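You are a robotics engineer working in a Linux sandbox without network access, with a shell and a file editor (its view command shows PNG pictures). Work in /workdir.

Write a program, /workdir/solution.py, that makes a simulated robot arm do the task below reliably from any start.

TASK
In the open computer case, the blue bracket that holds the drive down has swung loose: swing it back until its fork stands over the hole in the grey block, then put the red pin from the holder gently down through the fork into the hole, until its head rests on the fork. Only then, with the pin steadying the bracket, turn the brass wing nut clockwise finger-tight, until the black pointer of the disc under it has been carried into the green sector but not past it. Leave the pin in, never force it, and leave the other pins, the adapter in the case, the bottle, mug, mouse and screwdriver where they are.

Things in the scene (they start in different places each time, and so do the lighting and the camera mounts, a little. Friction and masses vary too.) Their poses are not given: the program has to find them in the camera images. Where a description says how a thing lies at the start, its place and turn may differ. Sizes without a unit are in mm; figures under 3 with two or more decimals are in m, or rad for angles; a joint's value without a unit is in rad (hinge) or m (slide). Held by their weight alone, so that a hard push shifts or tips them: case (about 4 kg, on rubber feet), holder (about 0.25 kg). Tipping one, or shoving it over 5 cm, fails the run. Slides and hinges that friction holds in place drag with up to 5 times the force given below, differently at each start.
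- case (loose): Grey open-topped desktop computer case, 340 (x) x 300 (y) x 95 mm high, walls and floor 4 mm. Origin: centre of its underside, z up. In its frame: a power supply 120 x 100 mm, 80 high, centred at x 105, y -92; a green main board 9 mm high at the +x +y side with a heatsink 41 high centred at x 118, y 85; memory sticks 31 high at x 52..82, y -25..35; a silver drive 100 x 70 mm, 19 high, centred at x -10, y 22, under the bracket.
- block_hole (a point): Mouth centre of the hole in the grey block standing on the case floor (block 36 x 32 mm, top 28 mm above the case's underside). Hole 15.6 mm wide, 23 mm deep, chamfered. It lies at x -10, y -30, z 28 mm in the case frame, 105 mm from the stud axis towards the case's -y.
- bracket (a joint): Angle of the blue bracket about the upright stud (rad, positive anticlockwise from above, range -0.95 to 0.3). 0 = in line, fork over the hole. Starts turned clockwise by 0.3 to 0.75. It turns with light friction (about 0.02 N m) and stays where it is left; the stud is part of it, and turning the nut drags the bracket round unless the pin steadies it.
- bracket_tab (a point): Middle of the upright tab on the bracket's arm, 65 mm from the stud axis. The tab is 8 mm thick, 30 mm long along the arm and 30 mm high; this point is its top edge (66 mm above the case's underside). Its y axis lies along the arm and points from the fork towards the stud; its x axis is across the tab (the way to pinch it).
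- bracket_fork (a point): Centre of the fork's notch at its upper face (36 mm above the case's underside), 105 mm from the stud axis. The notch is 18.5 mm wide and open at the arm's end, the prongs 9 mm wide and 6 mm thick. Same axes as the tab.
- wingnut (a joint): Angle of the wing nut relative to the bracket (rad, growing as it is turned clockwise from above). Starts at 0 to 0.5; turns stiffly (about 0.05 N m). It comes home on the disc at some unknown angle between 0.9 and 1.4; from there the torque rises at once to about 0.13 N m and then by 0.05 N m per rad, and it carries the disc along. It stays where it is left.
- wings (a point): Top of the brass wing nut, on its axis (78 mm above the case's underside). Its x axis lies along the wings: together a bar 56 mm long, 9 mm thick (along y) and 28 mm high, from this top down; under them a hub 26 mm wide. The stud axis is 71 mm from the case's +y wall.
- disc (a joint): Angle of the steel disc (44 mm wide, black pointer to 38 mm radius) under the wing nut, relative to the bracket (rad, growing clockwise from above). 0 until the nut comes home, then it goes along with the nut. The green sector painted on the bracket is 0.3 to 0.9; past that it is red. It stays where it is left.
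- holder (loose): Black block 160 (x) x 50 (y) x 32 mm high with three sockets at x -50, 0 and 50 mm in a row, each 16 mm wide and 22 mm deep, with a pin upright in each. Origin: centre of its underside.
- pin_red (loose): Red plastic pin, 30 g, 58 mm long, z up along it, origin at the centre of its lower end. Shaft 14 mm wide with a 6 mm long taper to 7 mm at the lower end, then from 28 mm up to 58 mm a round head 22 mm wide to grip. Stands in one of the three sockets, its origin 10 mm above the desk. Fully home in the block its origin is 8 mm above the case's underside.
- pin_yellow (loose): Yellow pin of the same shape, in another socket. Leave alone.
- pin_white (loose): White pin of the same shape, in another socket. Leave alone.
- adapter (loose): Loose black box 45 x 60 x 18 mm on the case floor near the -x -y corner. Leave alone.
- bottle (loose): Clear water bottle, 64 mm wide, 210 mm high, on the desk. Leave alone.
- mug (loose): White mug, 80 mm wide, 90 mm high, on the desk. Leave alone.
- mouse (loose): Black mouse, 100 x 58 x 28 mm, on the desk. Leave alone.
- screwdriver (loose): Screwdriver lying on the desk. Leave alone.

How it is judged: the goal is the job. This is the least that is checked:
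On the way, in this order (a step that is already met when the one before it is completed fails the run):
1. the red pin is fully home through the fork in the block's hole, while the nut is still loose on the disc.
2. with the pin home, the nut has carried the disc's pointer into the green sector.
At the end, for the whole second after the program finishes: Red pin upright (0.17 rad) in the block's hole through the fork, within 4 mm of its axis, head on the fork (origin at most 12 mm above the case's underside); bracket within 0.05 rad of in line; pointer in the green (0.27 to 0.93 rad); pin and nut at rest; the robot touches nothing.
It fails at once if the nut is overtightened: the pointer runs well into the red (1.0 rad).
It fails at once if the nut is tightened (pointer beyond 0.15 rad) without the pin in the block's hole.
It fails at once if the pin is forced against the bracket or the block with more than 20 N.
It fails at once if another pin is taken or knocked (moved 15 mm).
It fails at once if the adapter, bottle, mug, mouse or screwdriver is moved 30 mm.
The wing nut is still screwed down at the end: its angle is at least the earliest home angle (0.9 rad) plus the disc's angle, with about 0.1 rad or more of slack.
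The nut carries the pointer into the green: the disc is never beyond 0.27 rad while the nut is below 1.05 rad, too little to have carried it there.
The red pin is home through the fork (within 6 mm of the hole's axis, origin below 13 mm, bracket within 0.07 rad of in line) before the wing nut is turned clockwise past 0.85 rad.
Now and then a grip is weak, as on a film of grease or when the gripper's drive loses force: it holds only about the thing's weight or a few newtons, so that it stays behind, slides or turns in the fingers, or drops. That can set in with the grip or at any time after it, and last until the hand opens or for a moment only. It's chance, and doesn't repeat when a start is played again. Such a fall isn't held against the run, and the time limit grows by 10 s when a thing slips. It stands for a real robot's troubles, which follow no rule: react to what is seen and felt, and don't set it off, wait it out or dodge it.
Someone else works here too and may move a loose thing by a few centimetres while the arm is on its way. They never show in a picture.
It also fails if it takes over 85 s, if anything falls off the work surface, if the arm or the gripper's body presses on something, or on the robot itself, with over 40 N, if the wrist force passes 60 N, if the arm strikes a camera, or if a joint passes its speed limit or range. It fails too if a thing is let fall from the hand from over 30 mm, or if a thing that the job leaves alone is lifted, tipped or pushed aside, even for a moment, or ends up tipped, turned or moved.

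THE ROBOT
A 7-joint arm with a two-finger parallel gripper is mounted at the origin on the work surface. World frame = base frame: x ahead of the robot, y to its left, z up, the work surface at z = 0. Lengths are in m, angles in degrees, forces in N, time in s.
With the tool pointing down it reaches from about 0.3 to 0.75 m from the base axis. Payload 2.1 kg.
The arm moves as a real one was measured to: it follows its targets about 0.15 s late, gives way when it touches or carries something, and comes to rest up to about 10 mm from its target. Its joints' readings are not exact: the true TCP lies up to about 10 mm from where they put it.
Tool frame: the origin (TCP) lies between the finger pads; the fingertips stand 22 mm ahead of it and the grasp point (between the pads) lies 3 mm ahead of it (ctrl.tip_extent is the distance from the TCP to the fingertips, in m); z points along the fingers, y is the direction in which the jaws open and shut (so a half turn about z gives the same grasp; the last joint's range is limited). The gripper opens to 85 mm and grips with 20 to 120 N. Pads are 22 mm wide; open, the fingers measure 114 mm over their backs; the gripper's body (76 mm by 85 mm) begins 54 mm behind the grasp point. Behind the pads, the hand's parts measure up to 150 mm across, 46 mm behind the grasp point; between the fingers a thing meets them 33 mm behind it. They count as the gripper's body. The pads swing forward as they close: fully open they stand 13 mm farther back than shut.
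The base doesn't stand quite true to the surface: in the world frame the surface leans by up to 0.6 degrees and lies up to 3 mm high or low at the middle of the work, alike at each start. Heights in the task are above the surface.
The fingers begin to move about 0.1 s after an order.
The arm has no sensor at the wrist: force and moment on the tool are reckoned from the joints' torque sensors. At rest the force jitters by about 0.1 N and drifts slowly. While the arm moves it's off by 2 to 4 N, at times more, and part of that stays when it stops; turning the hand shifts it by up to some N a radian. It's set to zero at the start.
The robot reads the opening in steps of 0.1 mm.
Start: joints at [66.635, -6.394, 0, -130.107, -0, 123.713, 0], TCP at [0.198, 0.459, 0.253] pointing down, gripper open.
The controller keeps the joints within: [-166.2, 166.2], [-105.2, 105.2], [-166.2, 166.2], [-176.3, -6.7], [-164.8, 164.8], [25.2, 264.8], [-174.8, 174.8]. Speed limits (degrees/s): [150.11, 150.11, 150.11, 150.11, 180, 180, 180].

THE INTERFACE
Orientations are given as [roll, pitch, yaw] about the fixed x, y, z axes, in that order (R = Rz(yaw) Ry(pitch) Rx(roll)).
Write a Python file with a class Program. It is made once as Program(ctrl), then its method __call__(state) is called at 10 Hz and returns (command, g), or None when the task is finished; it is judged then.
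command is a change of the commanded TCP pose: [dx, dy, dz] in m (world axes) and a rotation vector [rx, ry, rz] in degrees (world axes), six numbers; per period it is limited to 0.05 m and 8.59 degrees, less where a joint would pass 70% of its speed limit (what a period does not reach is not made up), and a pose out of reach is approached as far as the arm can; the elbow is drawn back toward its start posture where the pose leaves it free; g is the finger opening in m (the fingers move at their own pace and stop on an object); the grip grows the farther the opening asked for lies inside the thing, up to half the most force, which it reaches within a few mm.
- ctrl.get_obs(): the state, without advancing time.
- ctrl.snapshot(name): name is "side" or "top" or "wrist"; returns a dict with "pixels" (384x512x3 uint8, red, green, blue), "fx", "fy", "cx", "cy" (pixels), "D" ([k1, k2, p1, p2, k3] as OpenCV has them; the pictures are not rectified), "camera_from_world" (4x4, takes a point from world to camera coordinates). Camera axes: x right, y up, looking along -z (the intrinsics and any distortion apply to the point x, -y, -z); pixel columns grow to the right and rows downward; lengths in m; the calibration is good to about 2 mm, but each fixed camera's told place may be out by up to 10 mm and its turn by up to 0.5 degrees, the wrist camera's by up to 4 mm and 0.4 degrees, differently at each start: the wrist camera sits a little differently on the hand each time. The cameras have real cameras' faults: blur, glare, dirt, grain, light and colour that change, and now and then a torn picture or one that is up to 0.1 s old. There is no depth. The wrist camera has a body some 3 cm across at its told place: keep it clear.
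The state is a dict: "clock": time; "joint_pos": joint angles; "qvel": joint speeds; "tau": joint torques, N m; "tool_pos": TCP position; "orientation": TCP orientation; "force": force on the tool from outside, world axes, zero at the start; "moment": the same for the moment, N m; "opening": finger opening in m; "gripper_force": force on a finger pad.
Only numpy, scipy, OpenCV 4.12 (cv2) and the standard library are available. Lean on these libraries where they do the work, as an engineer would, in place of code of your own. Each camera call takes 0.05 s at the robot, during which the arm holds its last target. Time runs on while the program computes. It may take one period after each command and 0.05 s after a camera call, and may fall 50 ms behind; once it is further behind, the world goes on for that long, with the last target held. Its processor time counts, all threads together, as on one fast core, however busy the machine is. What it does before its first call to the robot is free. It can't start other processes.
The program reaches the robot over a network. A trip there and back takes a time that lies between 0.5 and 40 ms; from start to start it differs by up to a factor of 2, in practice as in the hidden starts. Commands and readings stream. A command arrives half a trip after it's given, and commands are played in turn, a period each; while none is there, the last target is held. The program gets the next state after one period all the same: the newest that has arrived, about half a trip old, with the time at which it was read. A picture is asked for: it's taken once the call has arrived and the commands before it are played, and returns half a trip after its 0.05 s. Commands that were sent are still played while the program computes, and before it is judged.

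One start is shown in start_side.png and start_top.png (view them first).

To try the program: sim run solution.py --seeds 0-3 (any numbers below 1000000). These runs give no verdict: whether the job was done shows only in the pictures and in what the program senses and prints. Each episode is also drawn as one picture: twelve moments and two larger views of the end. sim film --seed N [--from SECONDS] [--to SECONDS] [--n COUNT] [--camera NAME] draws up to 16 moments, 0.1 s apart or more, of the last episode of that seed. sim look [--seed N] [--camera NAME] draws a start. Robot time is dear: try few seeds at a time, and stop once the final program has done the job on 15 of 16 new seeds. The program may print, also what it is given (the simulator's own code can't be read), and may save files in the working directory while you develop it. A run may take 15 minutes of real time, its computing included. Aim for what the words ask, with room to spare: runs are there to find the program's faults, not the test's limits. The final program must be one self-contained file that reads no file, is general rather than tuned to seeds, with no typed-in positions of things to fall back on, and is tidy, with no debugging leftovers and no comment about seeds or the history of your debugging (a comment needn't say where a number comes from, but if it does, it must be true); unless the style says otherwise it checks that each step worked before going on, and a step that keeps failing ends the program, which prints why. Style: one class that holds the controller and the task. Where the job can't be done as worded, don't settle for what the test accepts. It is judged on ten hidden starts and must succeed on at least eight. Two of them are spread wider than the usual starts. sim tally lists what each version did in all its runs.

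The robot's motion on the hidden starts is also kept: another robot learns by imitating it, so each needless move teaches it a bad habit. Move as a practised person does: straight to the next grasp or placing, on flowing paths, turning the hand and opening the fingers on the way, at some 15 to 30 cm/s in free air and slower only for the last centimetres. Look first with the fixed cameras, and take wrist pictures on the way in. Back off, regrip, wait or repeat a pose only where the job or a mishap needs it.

View /workdir/start_side.png

View /workdir/start_top.png

```bash
cd /workdir; ls -la; sim --help; sim run --help; sim look --help; sim film --help; nproc; python3 -c "import cv2,scipy,numpy;print(cv2.__version__,scipy.__version__,numpy.__version__)"
```

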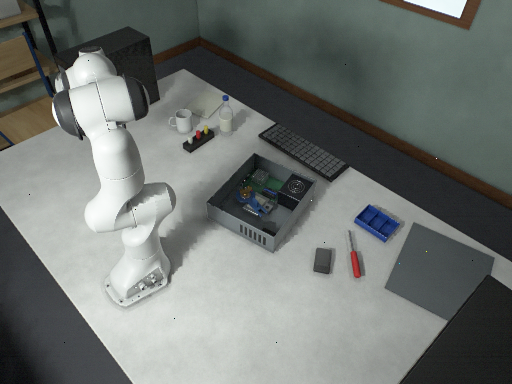

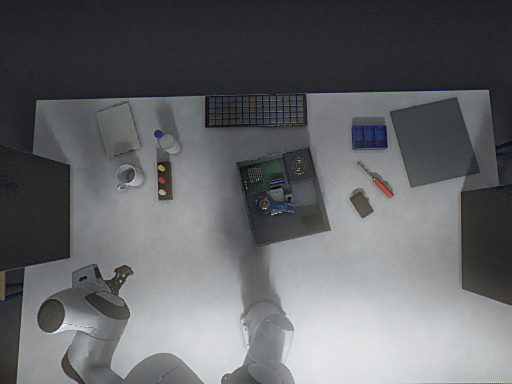

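```text
total 604
drwxr-xr-x  3 agent agent   4096 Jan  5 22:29 .
drwxr-xr-x 23 root  root    4096 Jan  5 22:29 ..
drwxr-xr-x  2 agent agent   4096 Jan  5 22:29 pics
-rw-r--r--  1 agent agent 300501 Jan  1  1970 start_side.png
-rw-r--r--  1 agent agent 301896 Jan  1  1970 start_top.png
usage: sim [-h] {run,look,film,tally} ...

positional arguments:
  {run,look,film,tally}

options:
  -h, --help            show this help message and exit
usage: sim run [-h] [--seeds SEEDS] [--film] program

positional arguments:
  program

options:
  -h, --help     show this help message and exit
  --seeds SEEDS
  --film
usage: sim look [-h] [--seed SEED] [--camera CAMERA]

options:
  -h, --help       show this help message and exit
  --seed SEED
  --camera CAMERA
usage: sim film [-h] [--seed SEED] [--from START] [--to STOP] [--n N]
                [--camera CAMERA]

options:
  -h, --help       show this help message and exit
  --seed SEED
  --from START
  --to STOP
  --n N
  --camera CAMERA
4
4.12.0 1.16.1 2.3.5
```

```bash
cd /workdir; sim look --seed 1; sim look --seed 1 --camera wrist; sim tally; ls pics
cat > probe.py <<'E'
import numpy as np, pickle, time, os
class Program:
    def __init__(s, ctrl):
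        s.c=ctrl
    def __call__(s, st):
        d={n:s.c.snapshot(n) for n in ('top','side','wrist')}
        d['st']=st
        os.makedirs('d0',exist_ok=True)
        k=int(abs(d['top']['camera_from_world'][0][3])*1e9)%100000
        pickle.dump(d,open(f'd0/{k}.pkl','wb'))
        print(k, s.c.tip_extent, [a for a in dir(s.c) if a[0]!='_'])
        return None
E
time sim run probe.py --seeds 0-7; ls d0 pics
```

```text
picture: /workdir/pics/look_1.png
picture: /workdir/pics/look_2.png
no runs yet
look_1.png
look_2.png
seed 0: ran (1.52 s)
  peaks (forces smoothed over 0.04 s; joint_speed as a share of its limit): {'wrist_N': 0.04, 'joint_speed': 0.0}
  printed:
    76989 0.022 ['PlanningError', 'get_obs', 'snapshot', 'tip_extent']
seed 1: ran (1.52 s)
  peaks (forces smoothed over 0.04 s; joint_speed as a share of its limit): {'wrist_N': 0.04, 'joint_speed': 0.0}
  printed:
    94512 0.022 ['PlanningError', 'get_obs', 'snapshot', 'tip_extent']
seed 2: ran (1.52 s)
  peaks (forces smoothed over 0.04 s; joint_speed as a share of its limit): {'wrist_N': 0.04, 'joint_speed': 0.0}
  printed:
    19803 0.022 ['PlanningError', 'get_obs', 'snapshot', 'tip_extent']
seed 3: ran (1.52 s)
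  peaks (forces smoothed over 0.04 s; joint_speed as a share of its limit): {'wrist_N': 0.04, 'joint_speed': 0.0}
  printed:
    77467 0.022 ['PlanningError', 'get_obs', 'snapshot', 'tip_extent']
seed 4: ran (1.54 s)
  peaks (forces smoothed over 0.04 s; joint_speed as a share of its limit): {'wrist_N': 0.04, 'joint_speed': 0.0}
  printed:
    54579 0.022 ['PlanningError', 'get_obs', 'snapshot', 'tip_extent']
seed 5: ran (1.55 s)
  peaks (forces smoothed over 0.04 s; joint_speed as a share of its limit): {'wrist_N': 0.04, 'joint_speed': 0.0}
  printed:
    33337 0.022 ['PlanningError', 'get_obs', 'snapshot', 'tip_extent']
seed 6: ran (1.54 s)
  peaks (forces smoothed over 0.04 s; joint_speed as a share of its limit): {'wrist_N': 0.04, 'joint_speed': 0.0}
  printed:
    43347 0.022 ['PlanningError', 'get_obs', 'snapshot', 'tip_extent']
seed 7: ran (1.55 s)
  peaks (forces smoothed over 0.04 s; joint_speed as a share of its limit): {'wrist_N': 0.04, 'joint_speed': 0.0}
  printed:
    2441 0.022 ['PlanningError', 'get_obs', 'snapshot', 'tip_extent']
8 run
d0:
19803.pkl
2441.pkl
33337.pkl
43347.pkl
54579.pkl
76989.pkl
77467.pkl
94512.pkl

pics:
look_1.png
look_2.png

real	0m7.042s
user	0m0.014s
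sys	0m0.007s
```

```bash
cd /workdir; cat > v.py <<'E'
import pickle,numpy as np,cv2
np.set_printoptions(precision=4,suppress=True)
ks=[76989,94512,19803,77467,54579,33337,43347,2441]
D=[pickle.load(open(f'd0/{k}.pkl','rb')) for k in ks]
print(D[0]['st'])
for d in D[:3]:
  for n in ('top','side','wrist'):
    s=d[n];print(n,{k:v for k,v in s.items() if k not in('pixels','camera_from_world')});print(np.linalg.inv(s['camera_from_world']))
for n in ('top','side','wrist'):
    ims=[d[n]['pixels'][...,::-1] for d in D]
    cv2.imwrite(f'pics/all_{n}.png',np.vstack([np.hstack(ims[:4]),np.hstack(ims[4:])]))
ims=[cv2.resize(d['top']['pixels'][110:290,120:380,::-1],None,fx=3,fy=3,interpolation=cv2.INTER_CUBIC) for d in D]
cv2.imwrite('pics/z.png',np.vstack([np.hstack(ims[i:i+2]) for i in (0,2,4)]))
E
python3 v.py
```

View /workdir/pics/all_top.png

View /workdir/pics/all_wrist.png

View /workdir/pics/z.png

View /workdir/pics/all_side.png

```text
{'clock': 0.0, 'joint_pos': array([  66.6348,   -6.4319,    0.0003, -130.1917,   -0.    ,  123.7141,
          0.0003]), 'qvel': array([-0.0332, -0.0391, -0.0576, -0.0299, -0.0003,  0.0733, -0.0042]), 'tau': array([ -0.1389, -26.6367,  -0.1827,  23.1466,   0.6626,   2.4672,
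         0.0976]), 'tool_pos': array([0.1981, 0.4585, 0.253 ]), 'orientation': array([180.    ,   0.0458,  66.6349]), 'force': array([0., 0., 0.]), 'moment': array([-0.0022, -0.0014, -0.0034]), 'gripper_force': 0.0, 'opening': 0.08542799999999999}
top {'fx': 292.944, 'fy': 292.98400000000004, 'cx': 257.092, 'cy': 187.996, 'D': array([-0.033 ,  0.0374,  0.0003, -0.0001, -0.013 ])}
[[-0.0102  0.9954 -0.0956  0.4249]
 [-0.9999 -0.0093  0.0093  0.017 ]
 [ 0.0083  0.0957  0.9954  1.222 ]
 [ 0.      0.      0.      1.    ]]
side {'fx': 391.672, 'fy': 391.672, 'cx': 253.02800000000002, 'cy': 173.652, 'D': array([0., 0., 0., 0., 0.])}
[[ 0.6997  0.5022 -0.5082 -0.2783]
 [-0.7144  0.4951 -0.4944 -0.7772]
 [ 0.0033  0.709   0.7052  1.1894]
 [ 0.      0.      0.      1.    ]]
wrist {'fx': 345.92, 'fy': 345.76, 'cx': 256.3, 'cy': 191.82, 'D': array([-0.028 ,  0.0185,  0.    ,  0.    ,  0.    ])}
[[-0.9185 -0.3795 -0.1114  0.162 ]
 [ 0.3955 -0.88   -0.2632  0.3949]
 [ 0.0019 -0.2858  0.9583  0.3732]
 [ 0.      0.      0.      1.    ]]
top {'fx': 292.944, 'fy': 292.98400000000004, 'cx': 257.092, 'cy': 187.996, 'D': array([-0.033 ,  0.0374,  0.0003, -0.0001, -0.013 ])}
[[-0.0203  0.9943 -0.1043  0.4017]
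 [-0.9998 -0.0199  0.0044  0.0288]
 [ 0.0023  0.1044  0.9945  1.2406]
 [ 0.      0.      0.      1.    ]]
side {'fx': 391.672, 'fy': 391.672, 'cx': 253.02800000000002, 'cy': 173.652, 'D': array([0., 0., 0., 0., 0.])}
[[ 0.6794  0.5309 -0.5066 -0.2789]
 [-0.7336  0.4742 -0.4868 -0.7628]
 [-0.0182  0.7023  0.7116  1.2053]
 [ 0.      0.      0.      1.    ]]
wrist {'fx': 345.92, 'fy': 345.76, 'cx': 256.3, 'cy': 191.82, 'D': array([-0.028 ,  0.0185,  0.    ,  0.    ,  0.    ])}
[[-0.9185 -0.3795 -0.1114  0.162 ]
 [ 0.3955 -0.88   -0.2632  0.3949]
 [ 0.0019 -0.2858  0.9583  0.3732]
 [ 0.      0.      0.      1.    ]]
top {'fx': 292.944, 'fy': 292.98400000000004, 'cx': 257.092, 'cy': 187.996, 'D': array([-0.033 ,  0.0374,  0.0003, -0.0001, -0.013 ])}
[[ 0.0116  0.9947 -0.1017  0.4165]
 [-0.9994  0.0148  0.0303  0.0435]
 [ 0.0317  0.1013  0.9944  1.2517]
 [ 0.      0.      0.      1.    ]]
side {'fx': 391.672, 'fy': 391.672, 'cx': 253.02800000000002, 'cy': 173.652, 'D': array([0., 0., 0., 0., 0.])}
[[ 0.6814  0.5178 -0.5173 -0.2806]
 [-0.7319  0.4905 -0.473  -0.7571]
 [ 0.0089  0.7009  0.7132  1.2281]
 [ 0.      0.      0.      1.    ]]
wrist {'fx': 345.92, 'fy': 345.76, 'cx': 256.3, 'cy': 191.82, 'D': array([-0.028 ,  0.0185,  0.    ,  0.    ,  0.    ])}
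[[-0.9185 -0.3795 -0.1114  0.162 ]
 [ 0.3955 -0.88   -0.2632  0.3949]
 [ 0.0019 -0.2858  0.9583  0.3732]
 [ 0.      0.      0.      1.    ]]
```

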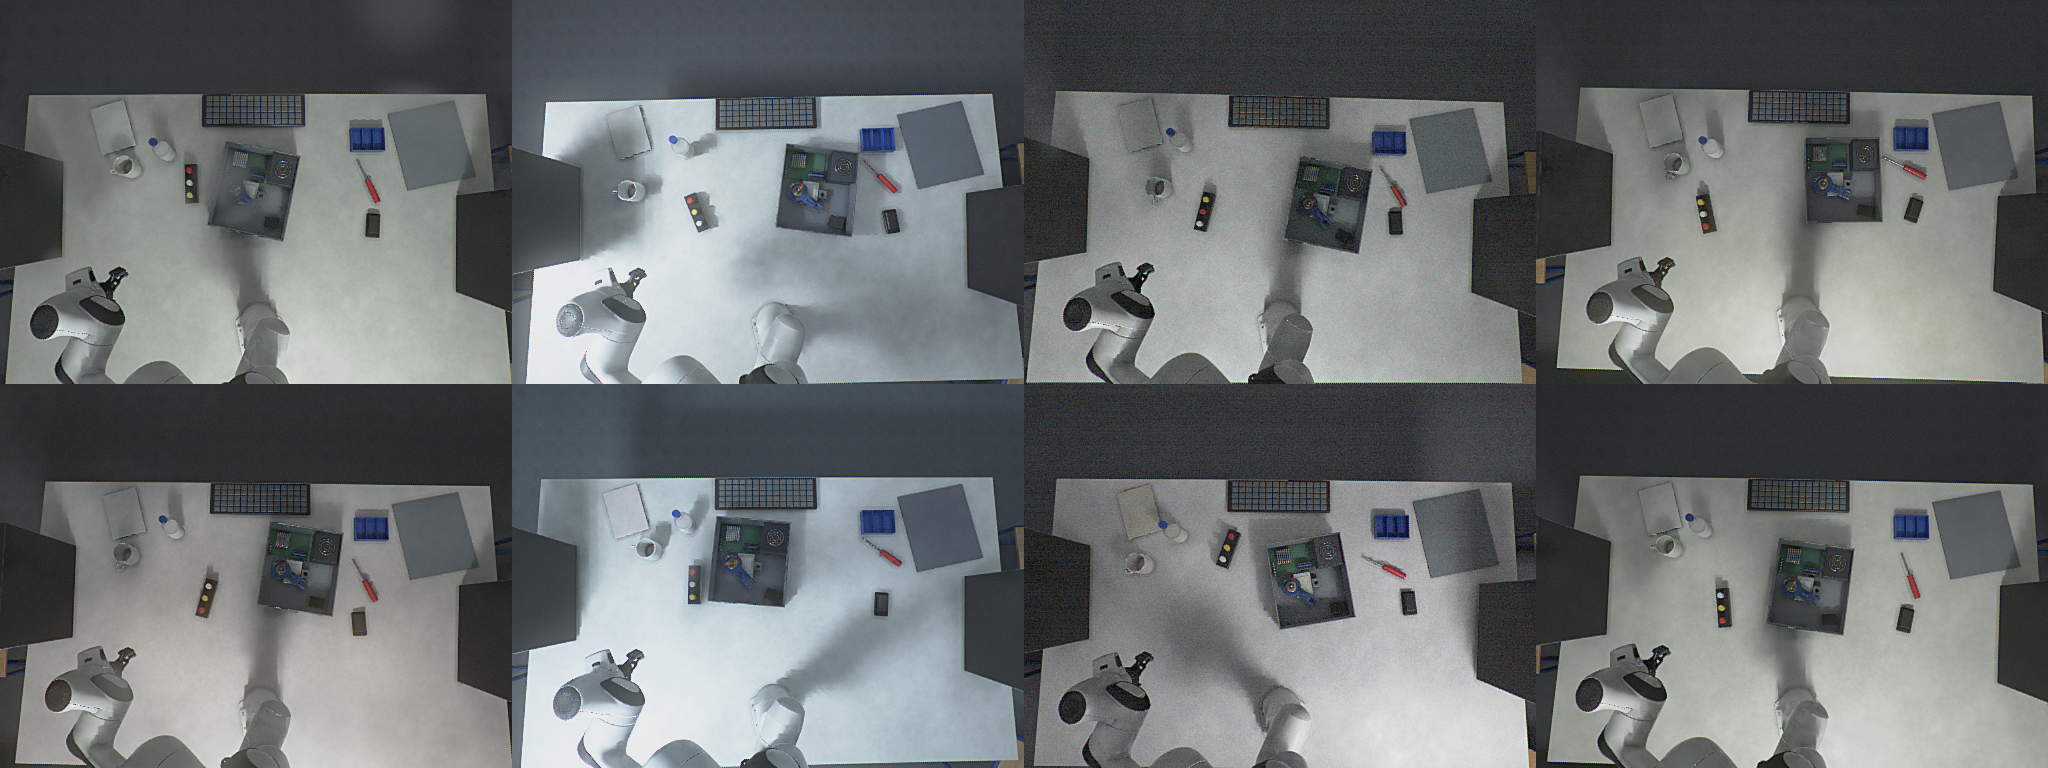

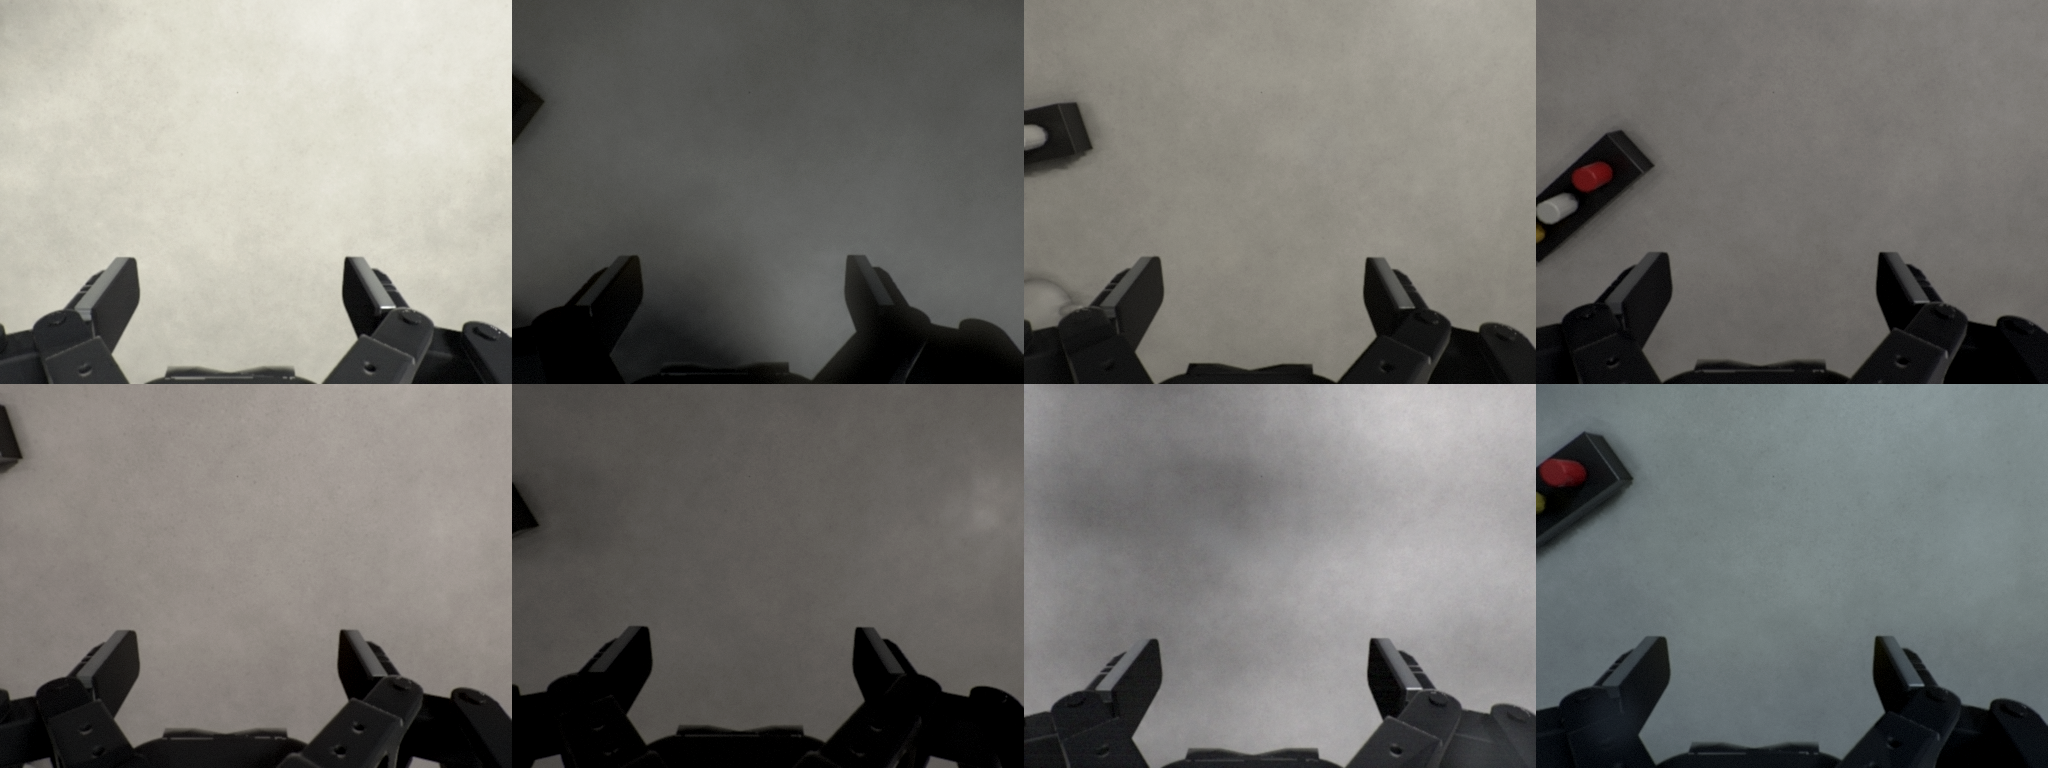

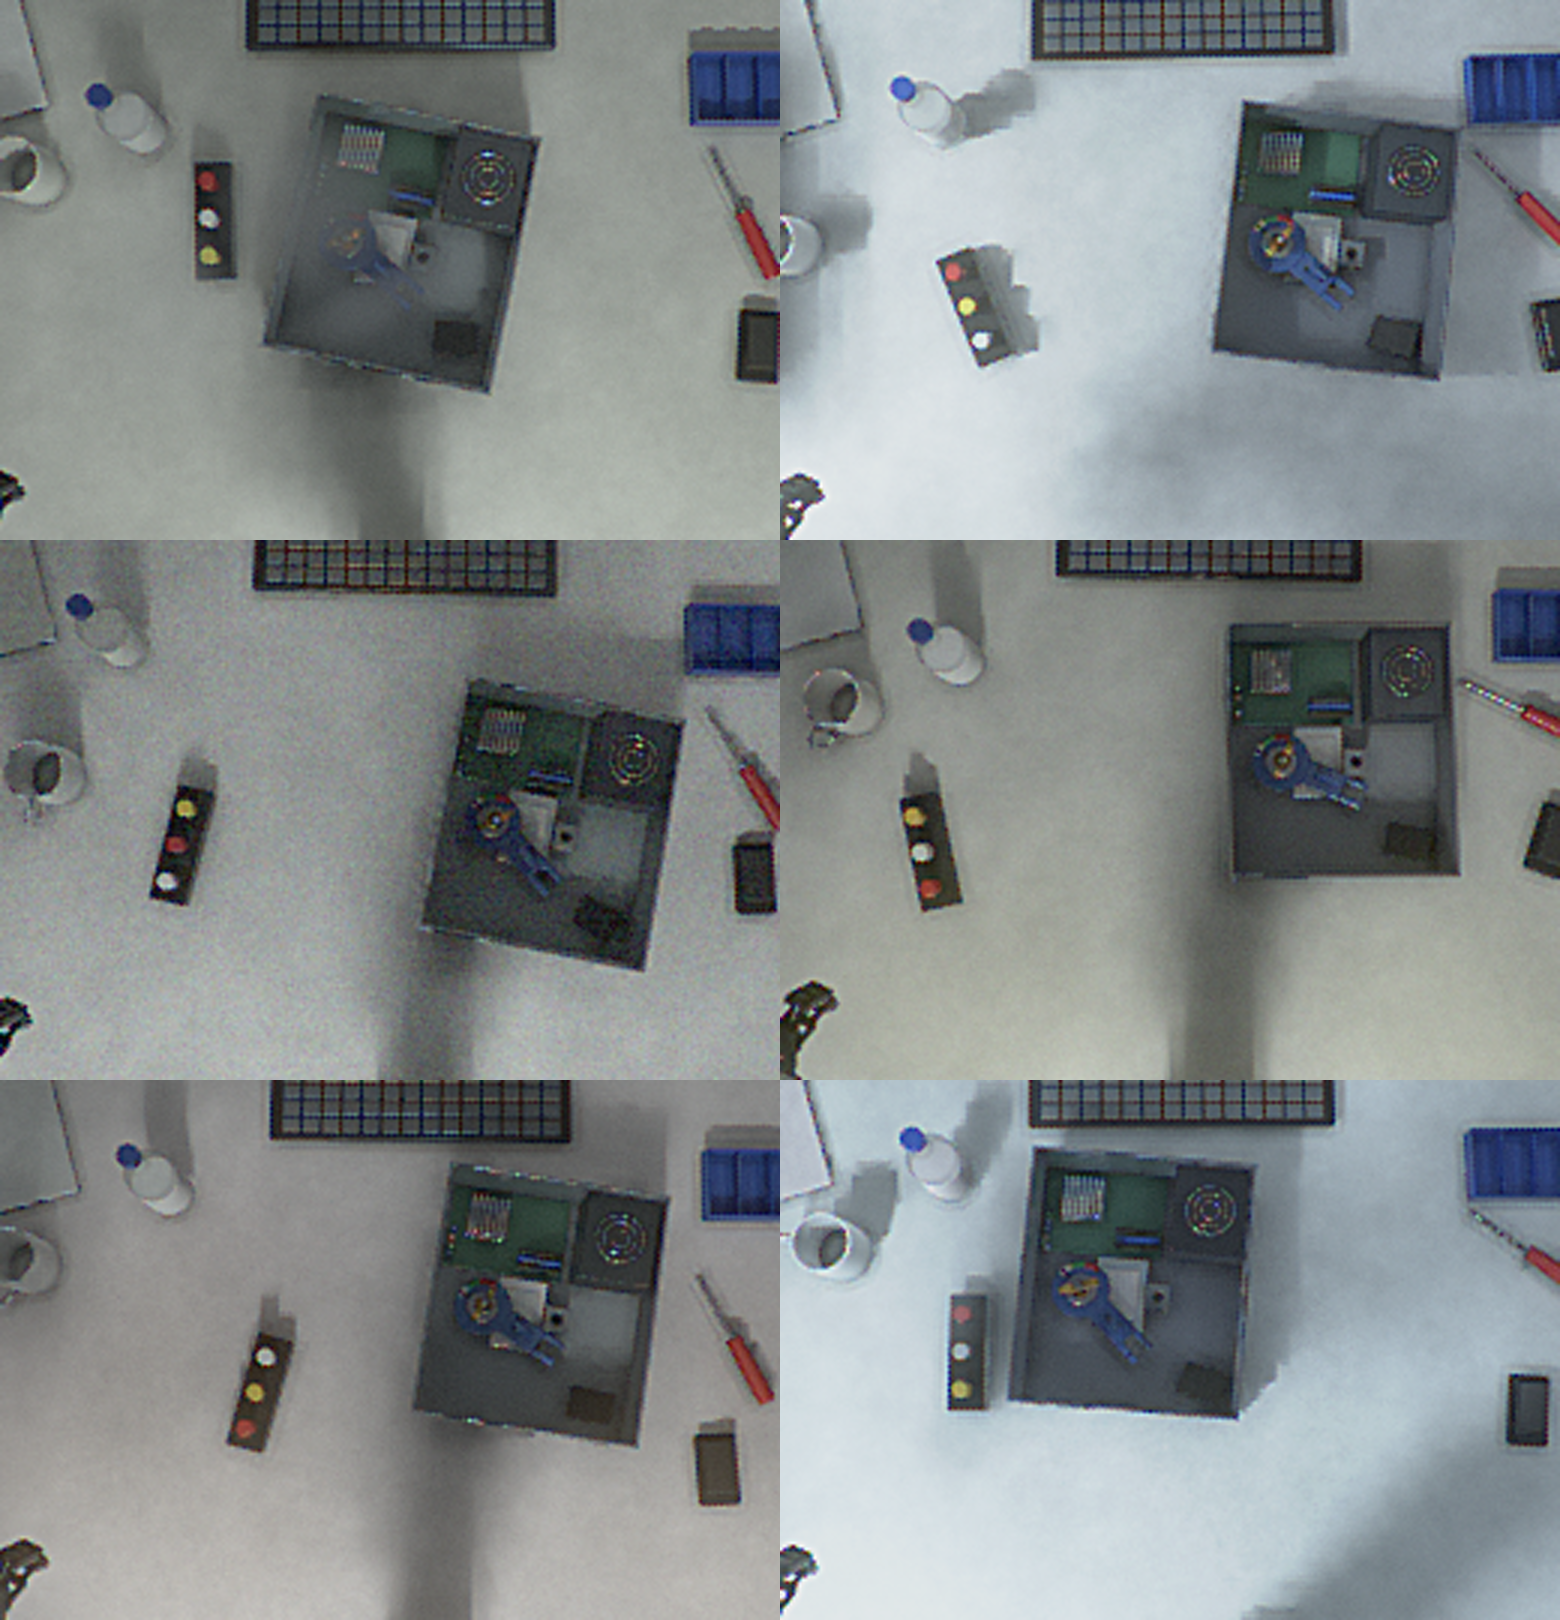

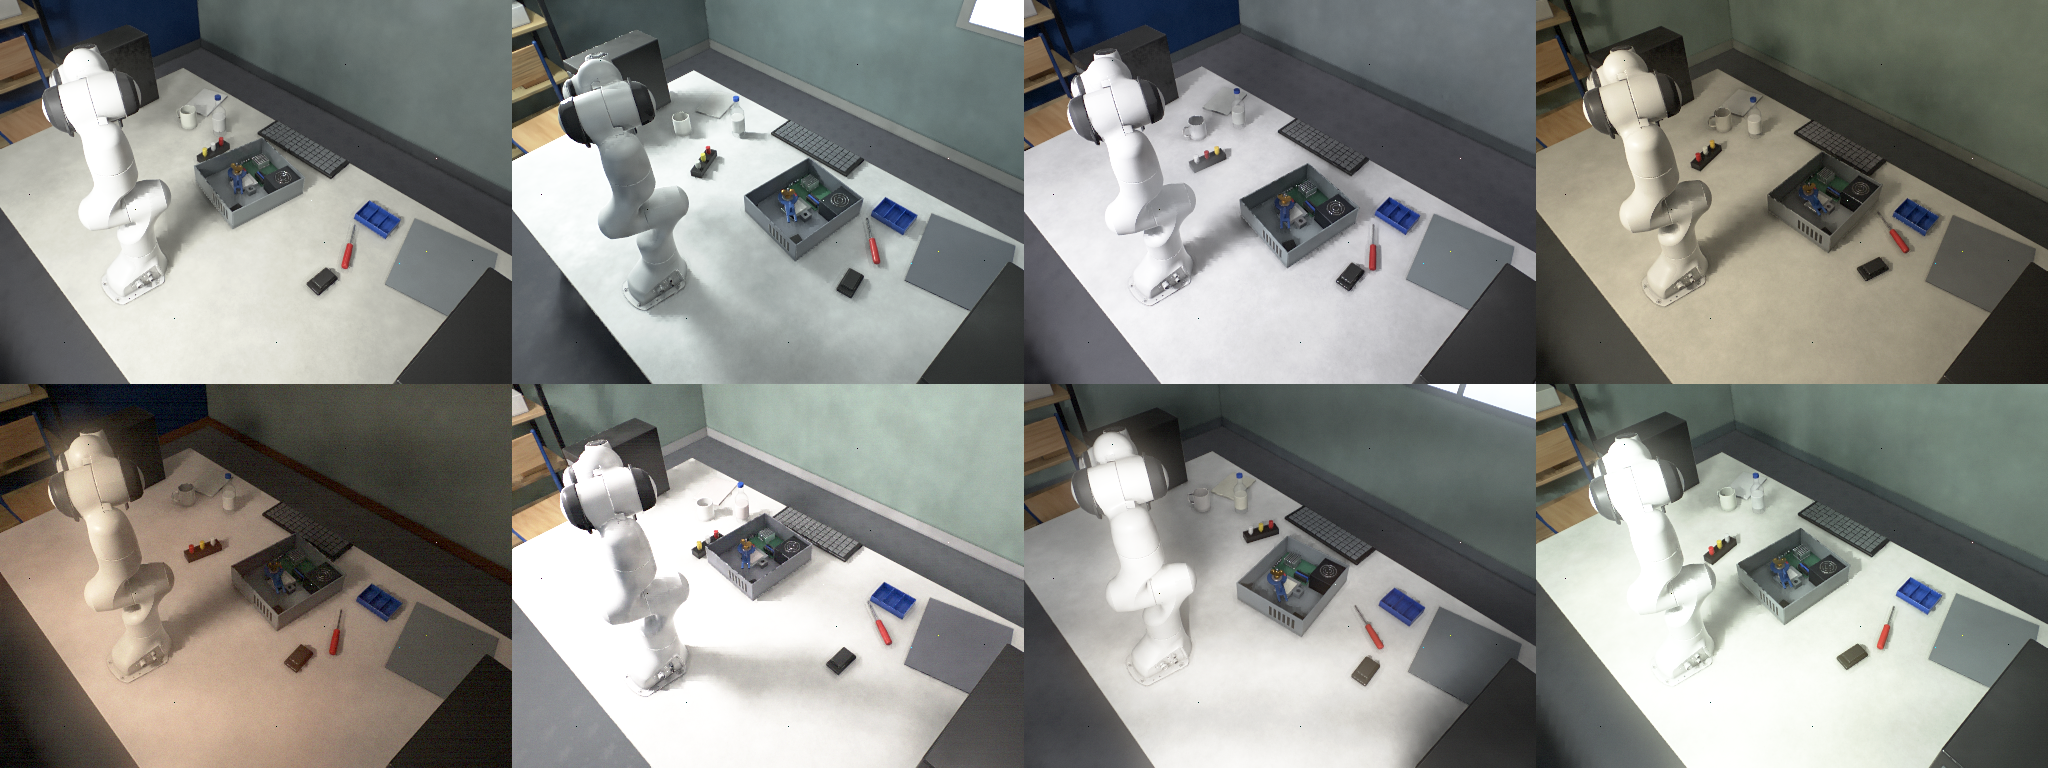

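```bash
cd /workdir; sim run probe.py --seeds 8-31 | grep -c ran
cat > vis.py <<'E'
import numpy as np, cv2
from scipy.spatial.transform import Rotation
def rot2(a):
    c,s=np.cos(a),np.sin(a); return np.array([[c,-s],[s,c]])
def project(shot,pts):
    T=shot['camera_from_world']; p=pts@T[:3,:3].T+T[:3,3]
    x=p[...,0]/-p[...,2]; y=p[...,1]/p[...,2]
    k1,k2,p1,p2,k3=shot['D']; r=np.minimum(x*x+y*y,1.5); g=1+r*(k1+r*(k2+r*k3))
    return np.stack([shot['fx']*(x*g+2*p1*x*y+p2*(r+2*x*x))+shot['cx'],shot['fy']*(y*g+p1*(r+2*y*y)+2*p2*x*y)+shot['cy']],-1)
def plan(shot,c,z,half,res,yaw=0,img=None):
    n=int(round(half/res)); a=np.arange(-n,n+1)*res
    X,Y=np.meshgrid(a,a); P=np.stack([X,Y],-1)@rot2(yaw).T+c
    uv=project(shot,np.dstack([P,np.full_like(X,z)])).astype(np.float32)
    return cv2.remap(shot['pixels'] if img is None else img,uv,None,cv2.INTER_LINEAR,borderMode=cv2.BORDER_REPLICATE),P
def feats(im):
    f=cv2.GaussianBlur(im.astype(np.float32),(0,0),0.8)
    return f
def find_case(shot):
    res=.005
    im,P=plan(shot,np.array([.5,0]),.095,.55,res,img=cv2.GaussianBlur(shot['pixels'],(0,0),.6))
    f=im.astype(np.float32); desk=np.median(f[f.sum(2)>np.median(f.sum(2))],0); f/=desk
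    L=np.log(f+.08); lum=L.mean(2); green=L[...,1]-(L[...,0]+L[...,2])/2
    n=50; a=np.arange(-n,n+1)*res; G=np.stack(np.meshgrid(a,a),-1)
    best=[]
    for yaw in np.radians(np.arange(-90,90,3)):
        q=G@rot2(yaw); d=np.maximum(abs(q[...,0])-.17,abs(q[...,1])-.15)
        k=(d*np.exp(-(d/.009)**2/2)).astype(np.float32); k[k>0]/=k[k>0].sum(); k[k<0]/=-k[k<0].sum()
        s=cv2.matchTemplate(lum,k,cv2.TM_CCORR); _,m,_,(i,j)=cv2.minMaxLoc(s)
        best.append((m,yaw,P[j+n,i+n]))
    m,yaw,c=max(best,key=lambda b:b[0])
    return m,c,yaw
E
cat > v.py <<'E'
import pickle,glob,time,os
from vis import *
ims=[]
for f in sorted(glob.glob('d0/*.pkl'),key=os.path.getmtime):
    d=pickle.load(open(f,'rb'));t=time.process_time();m,c,yaw=find_case(d['top']);print(f,round(m,2),c,round(yaw,2),round(time.process_time()-t,2))
    ims.append(plan(d['top'],c,.095,.2,.002,yaw)[0][::-1,:,::-1])
cv2.imwrite('pics/z.png',np.vstack([np.hstack(ims[i:i+8]) for i in range(0,32,8)]))
E
python3 v.py
```

View /workdir/pics/z.png

```text
24
d0/94512.pkl 0.53 [ 0.515 -0.17 ] -0.16 0.14
d0/77467.pkl 0.54 [ 0.555 -0.165] 0.0 0.06
d0/19803.pkl 0.63 [ 0.475 -0.18 ] -0.21 0.03
d0/76989.pkl 0.39 [0.525 0.02 ] -0.21 0.03
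d0/54579.pkl 0.51 [ 0.55 -0.14] -0.16 0.03
d0/33337.pkl 0.55 [0.565 0.085] -0.1 0.03
d0/2441.pkl 0.54 [ 0.475 -0.035] -0.1 0.03
d0/43347.pkl 0.57 [ 0.505 -0.105] 0.16 0.03
d0/5824.pkl 0.56 [0.57 0.01] 0.1 0.03
d0/83982.pkl 0.52 [ 0.51 -0.1 ] 0.0 0.03
d0/31146.pkl 0.43 [ 0.53  -0.115] -0.05 0.03
d0/76575.pkl 0.49 [ 0.535 -0.025] 0.1 0.03
d0/78101.pkl 0.46 [ 0.585 -0.03 ] -0.1 0.03
d0/61631.pkl 0.51 [ 0.49  -0.125] 0.05 0.03
d0/49654.pkl 0.64 [ 0.575 -0.165] 0.16 0.03
d0/70347.pkl 0.54 [ 0.515 -0.075] -0.21 0.03
d0/67402.pkl 0.35 [0.56 0.  ] 0.0 0.03
d0/35552.pkl 0.48 [ 0.57  -0.165] 1.52 0.03
d0/71729.pkl 0.56 [ 0.475 -0.115] 0.0 0.03
d0/20564.pkl 0.49 [ 0.47 -0.14] -0.21 0.03
d0/65886.pkl 0.61 [ 0.56  -0.135] 0.05 0.03
d0/70695.pkl 0.54 [ 0.585 -0.07 ] -0.05 0.03
d0/54816.pkl 0.45 [ 0.49 -0.05] -0.16 0.03
d0/82097.pkl 0.44 [ 0.5   -0.035] 0.05 0.03
d0/89071.pkl 0.57 [ 0.515 -0.085] 0.0 0.03
d0/8157.pkl 0.38 [ 0.565 -0.19 ] -0.05 0.03
d0/88607.pkl 0.65 [ 0.505 -0.07 ] 0.1 0.03
d0/65023.pkl 0.49 [ 0.565 -0.1  ] 0.1 0.03
d0/89474.pkl 0.4 [ 0.57  -0.045] -0.21 0.03
d0/15166.pkl 0.53 [ 0.51 -0.03] -0.16 0.03
d0/19453.pkl 0.63 [ 0.56 -0.09] 0.0 0.03
d0/90344.pkl 0.51 [ 0.54  -0.125] 0.0 0.03
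```

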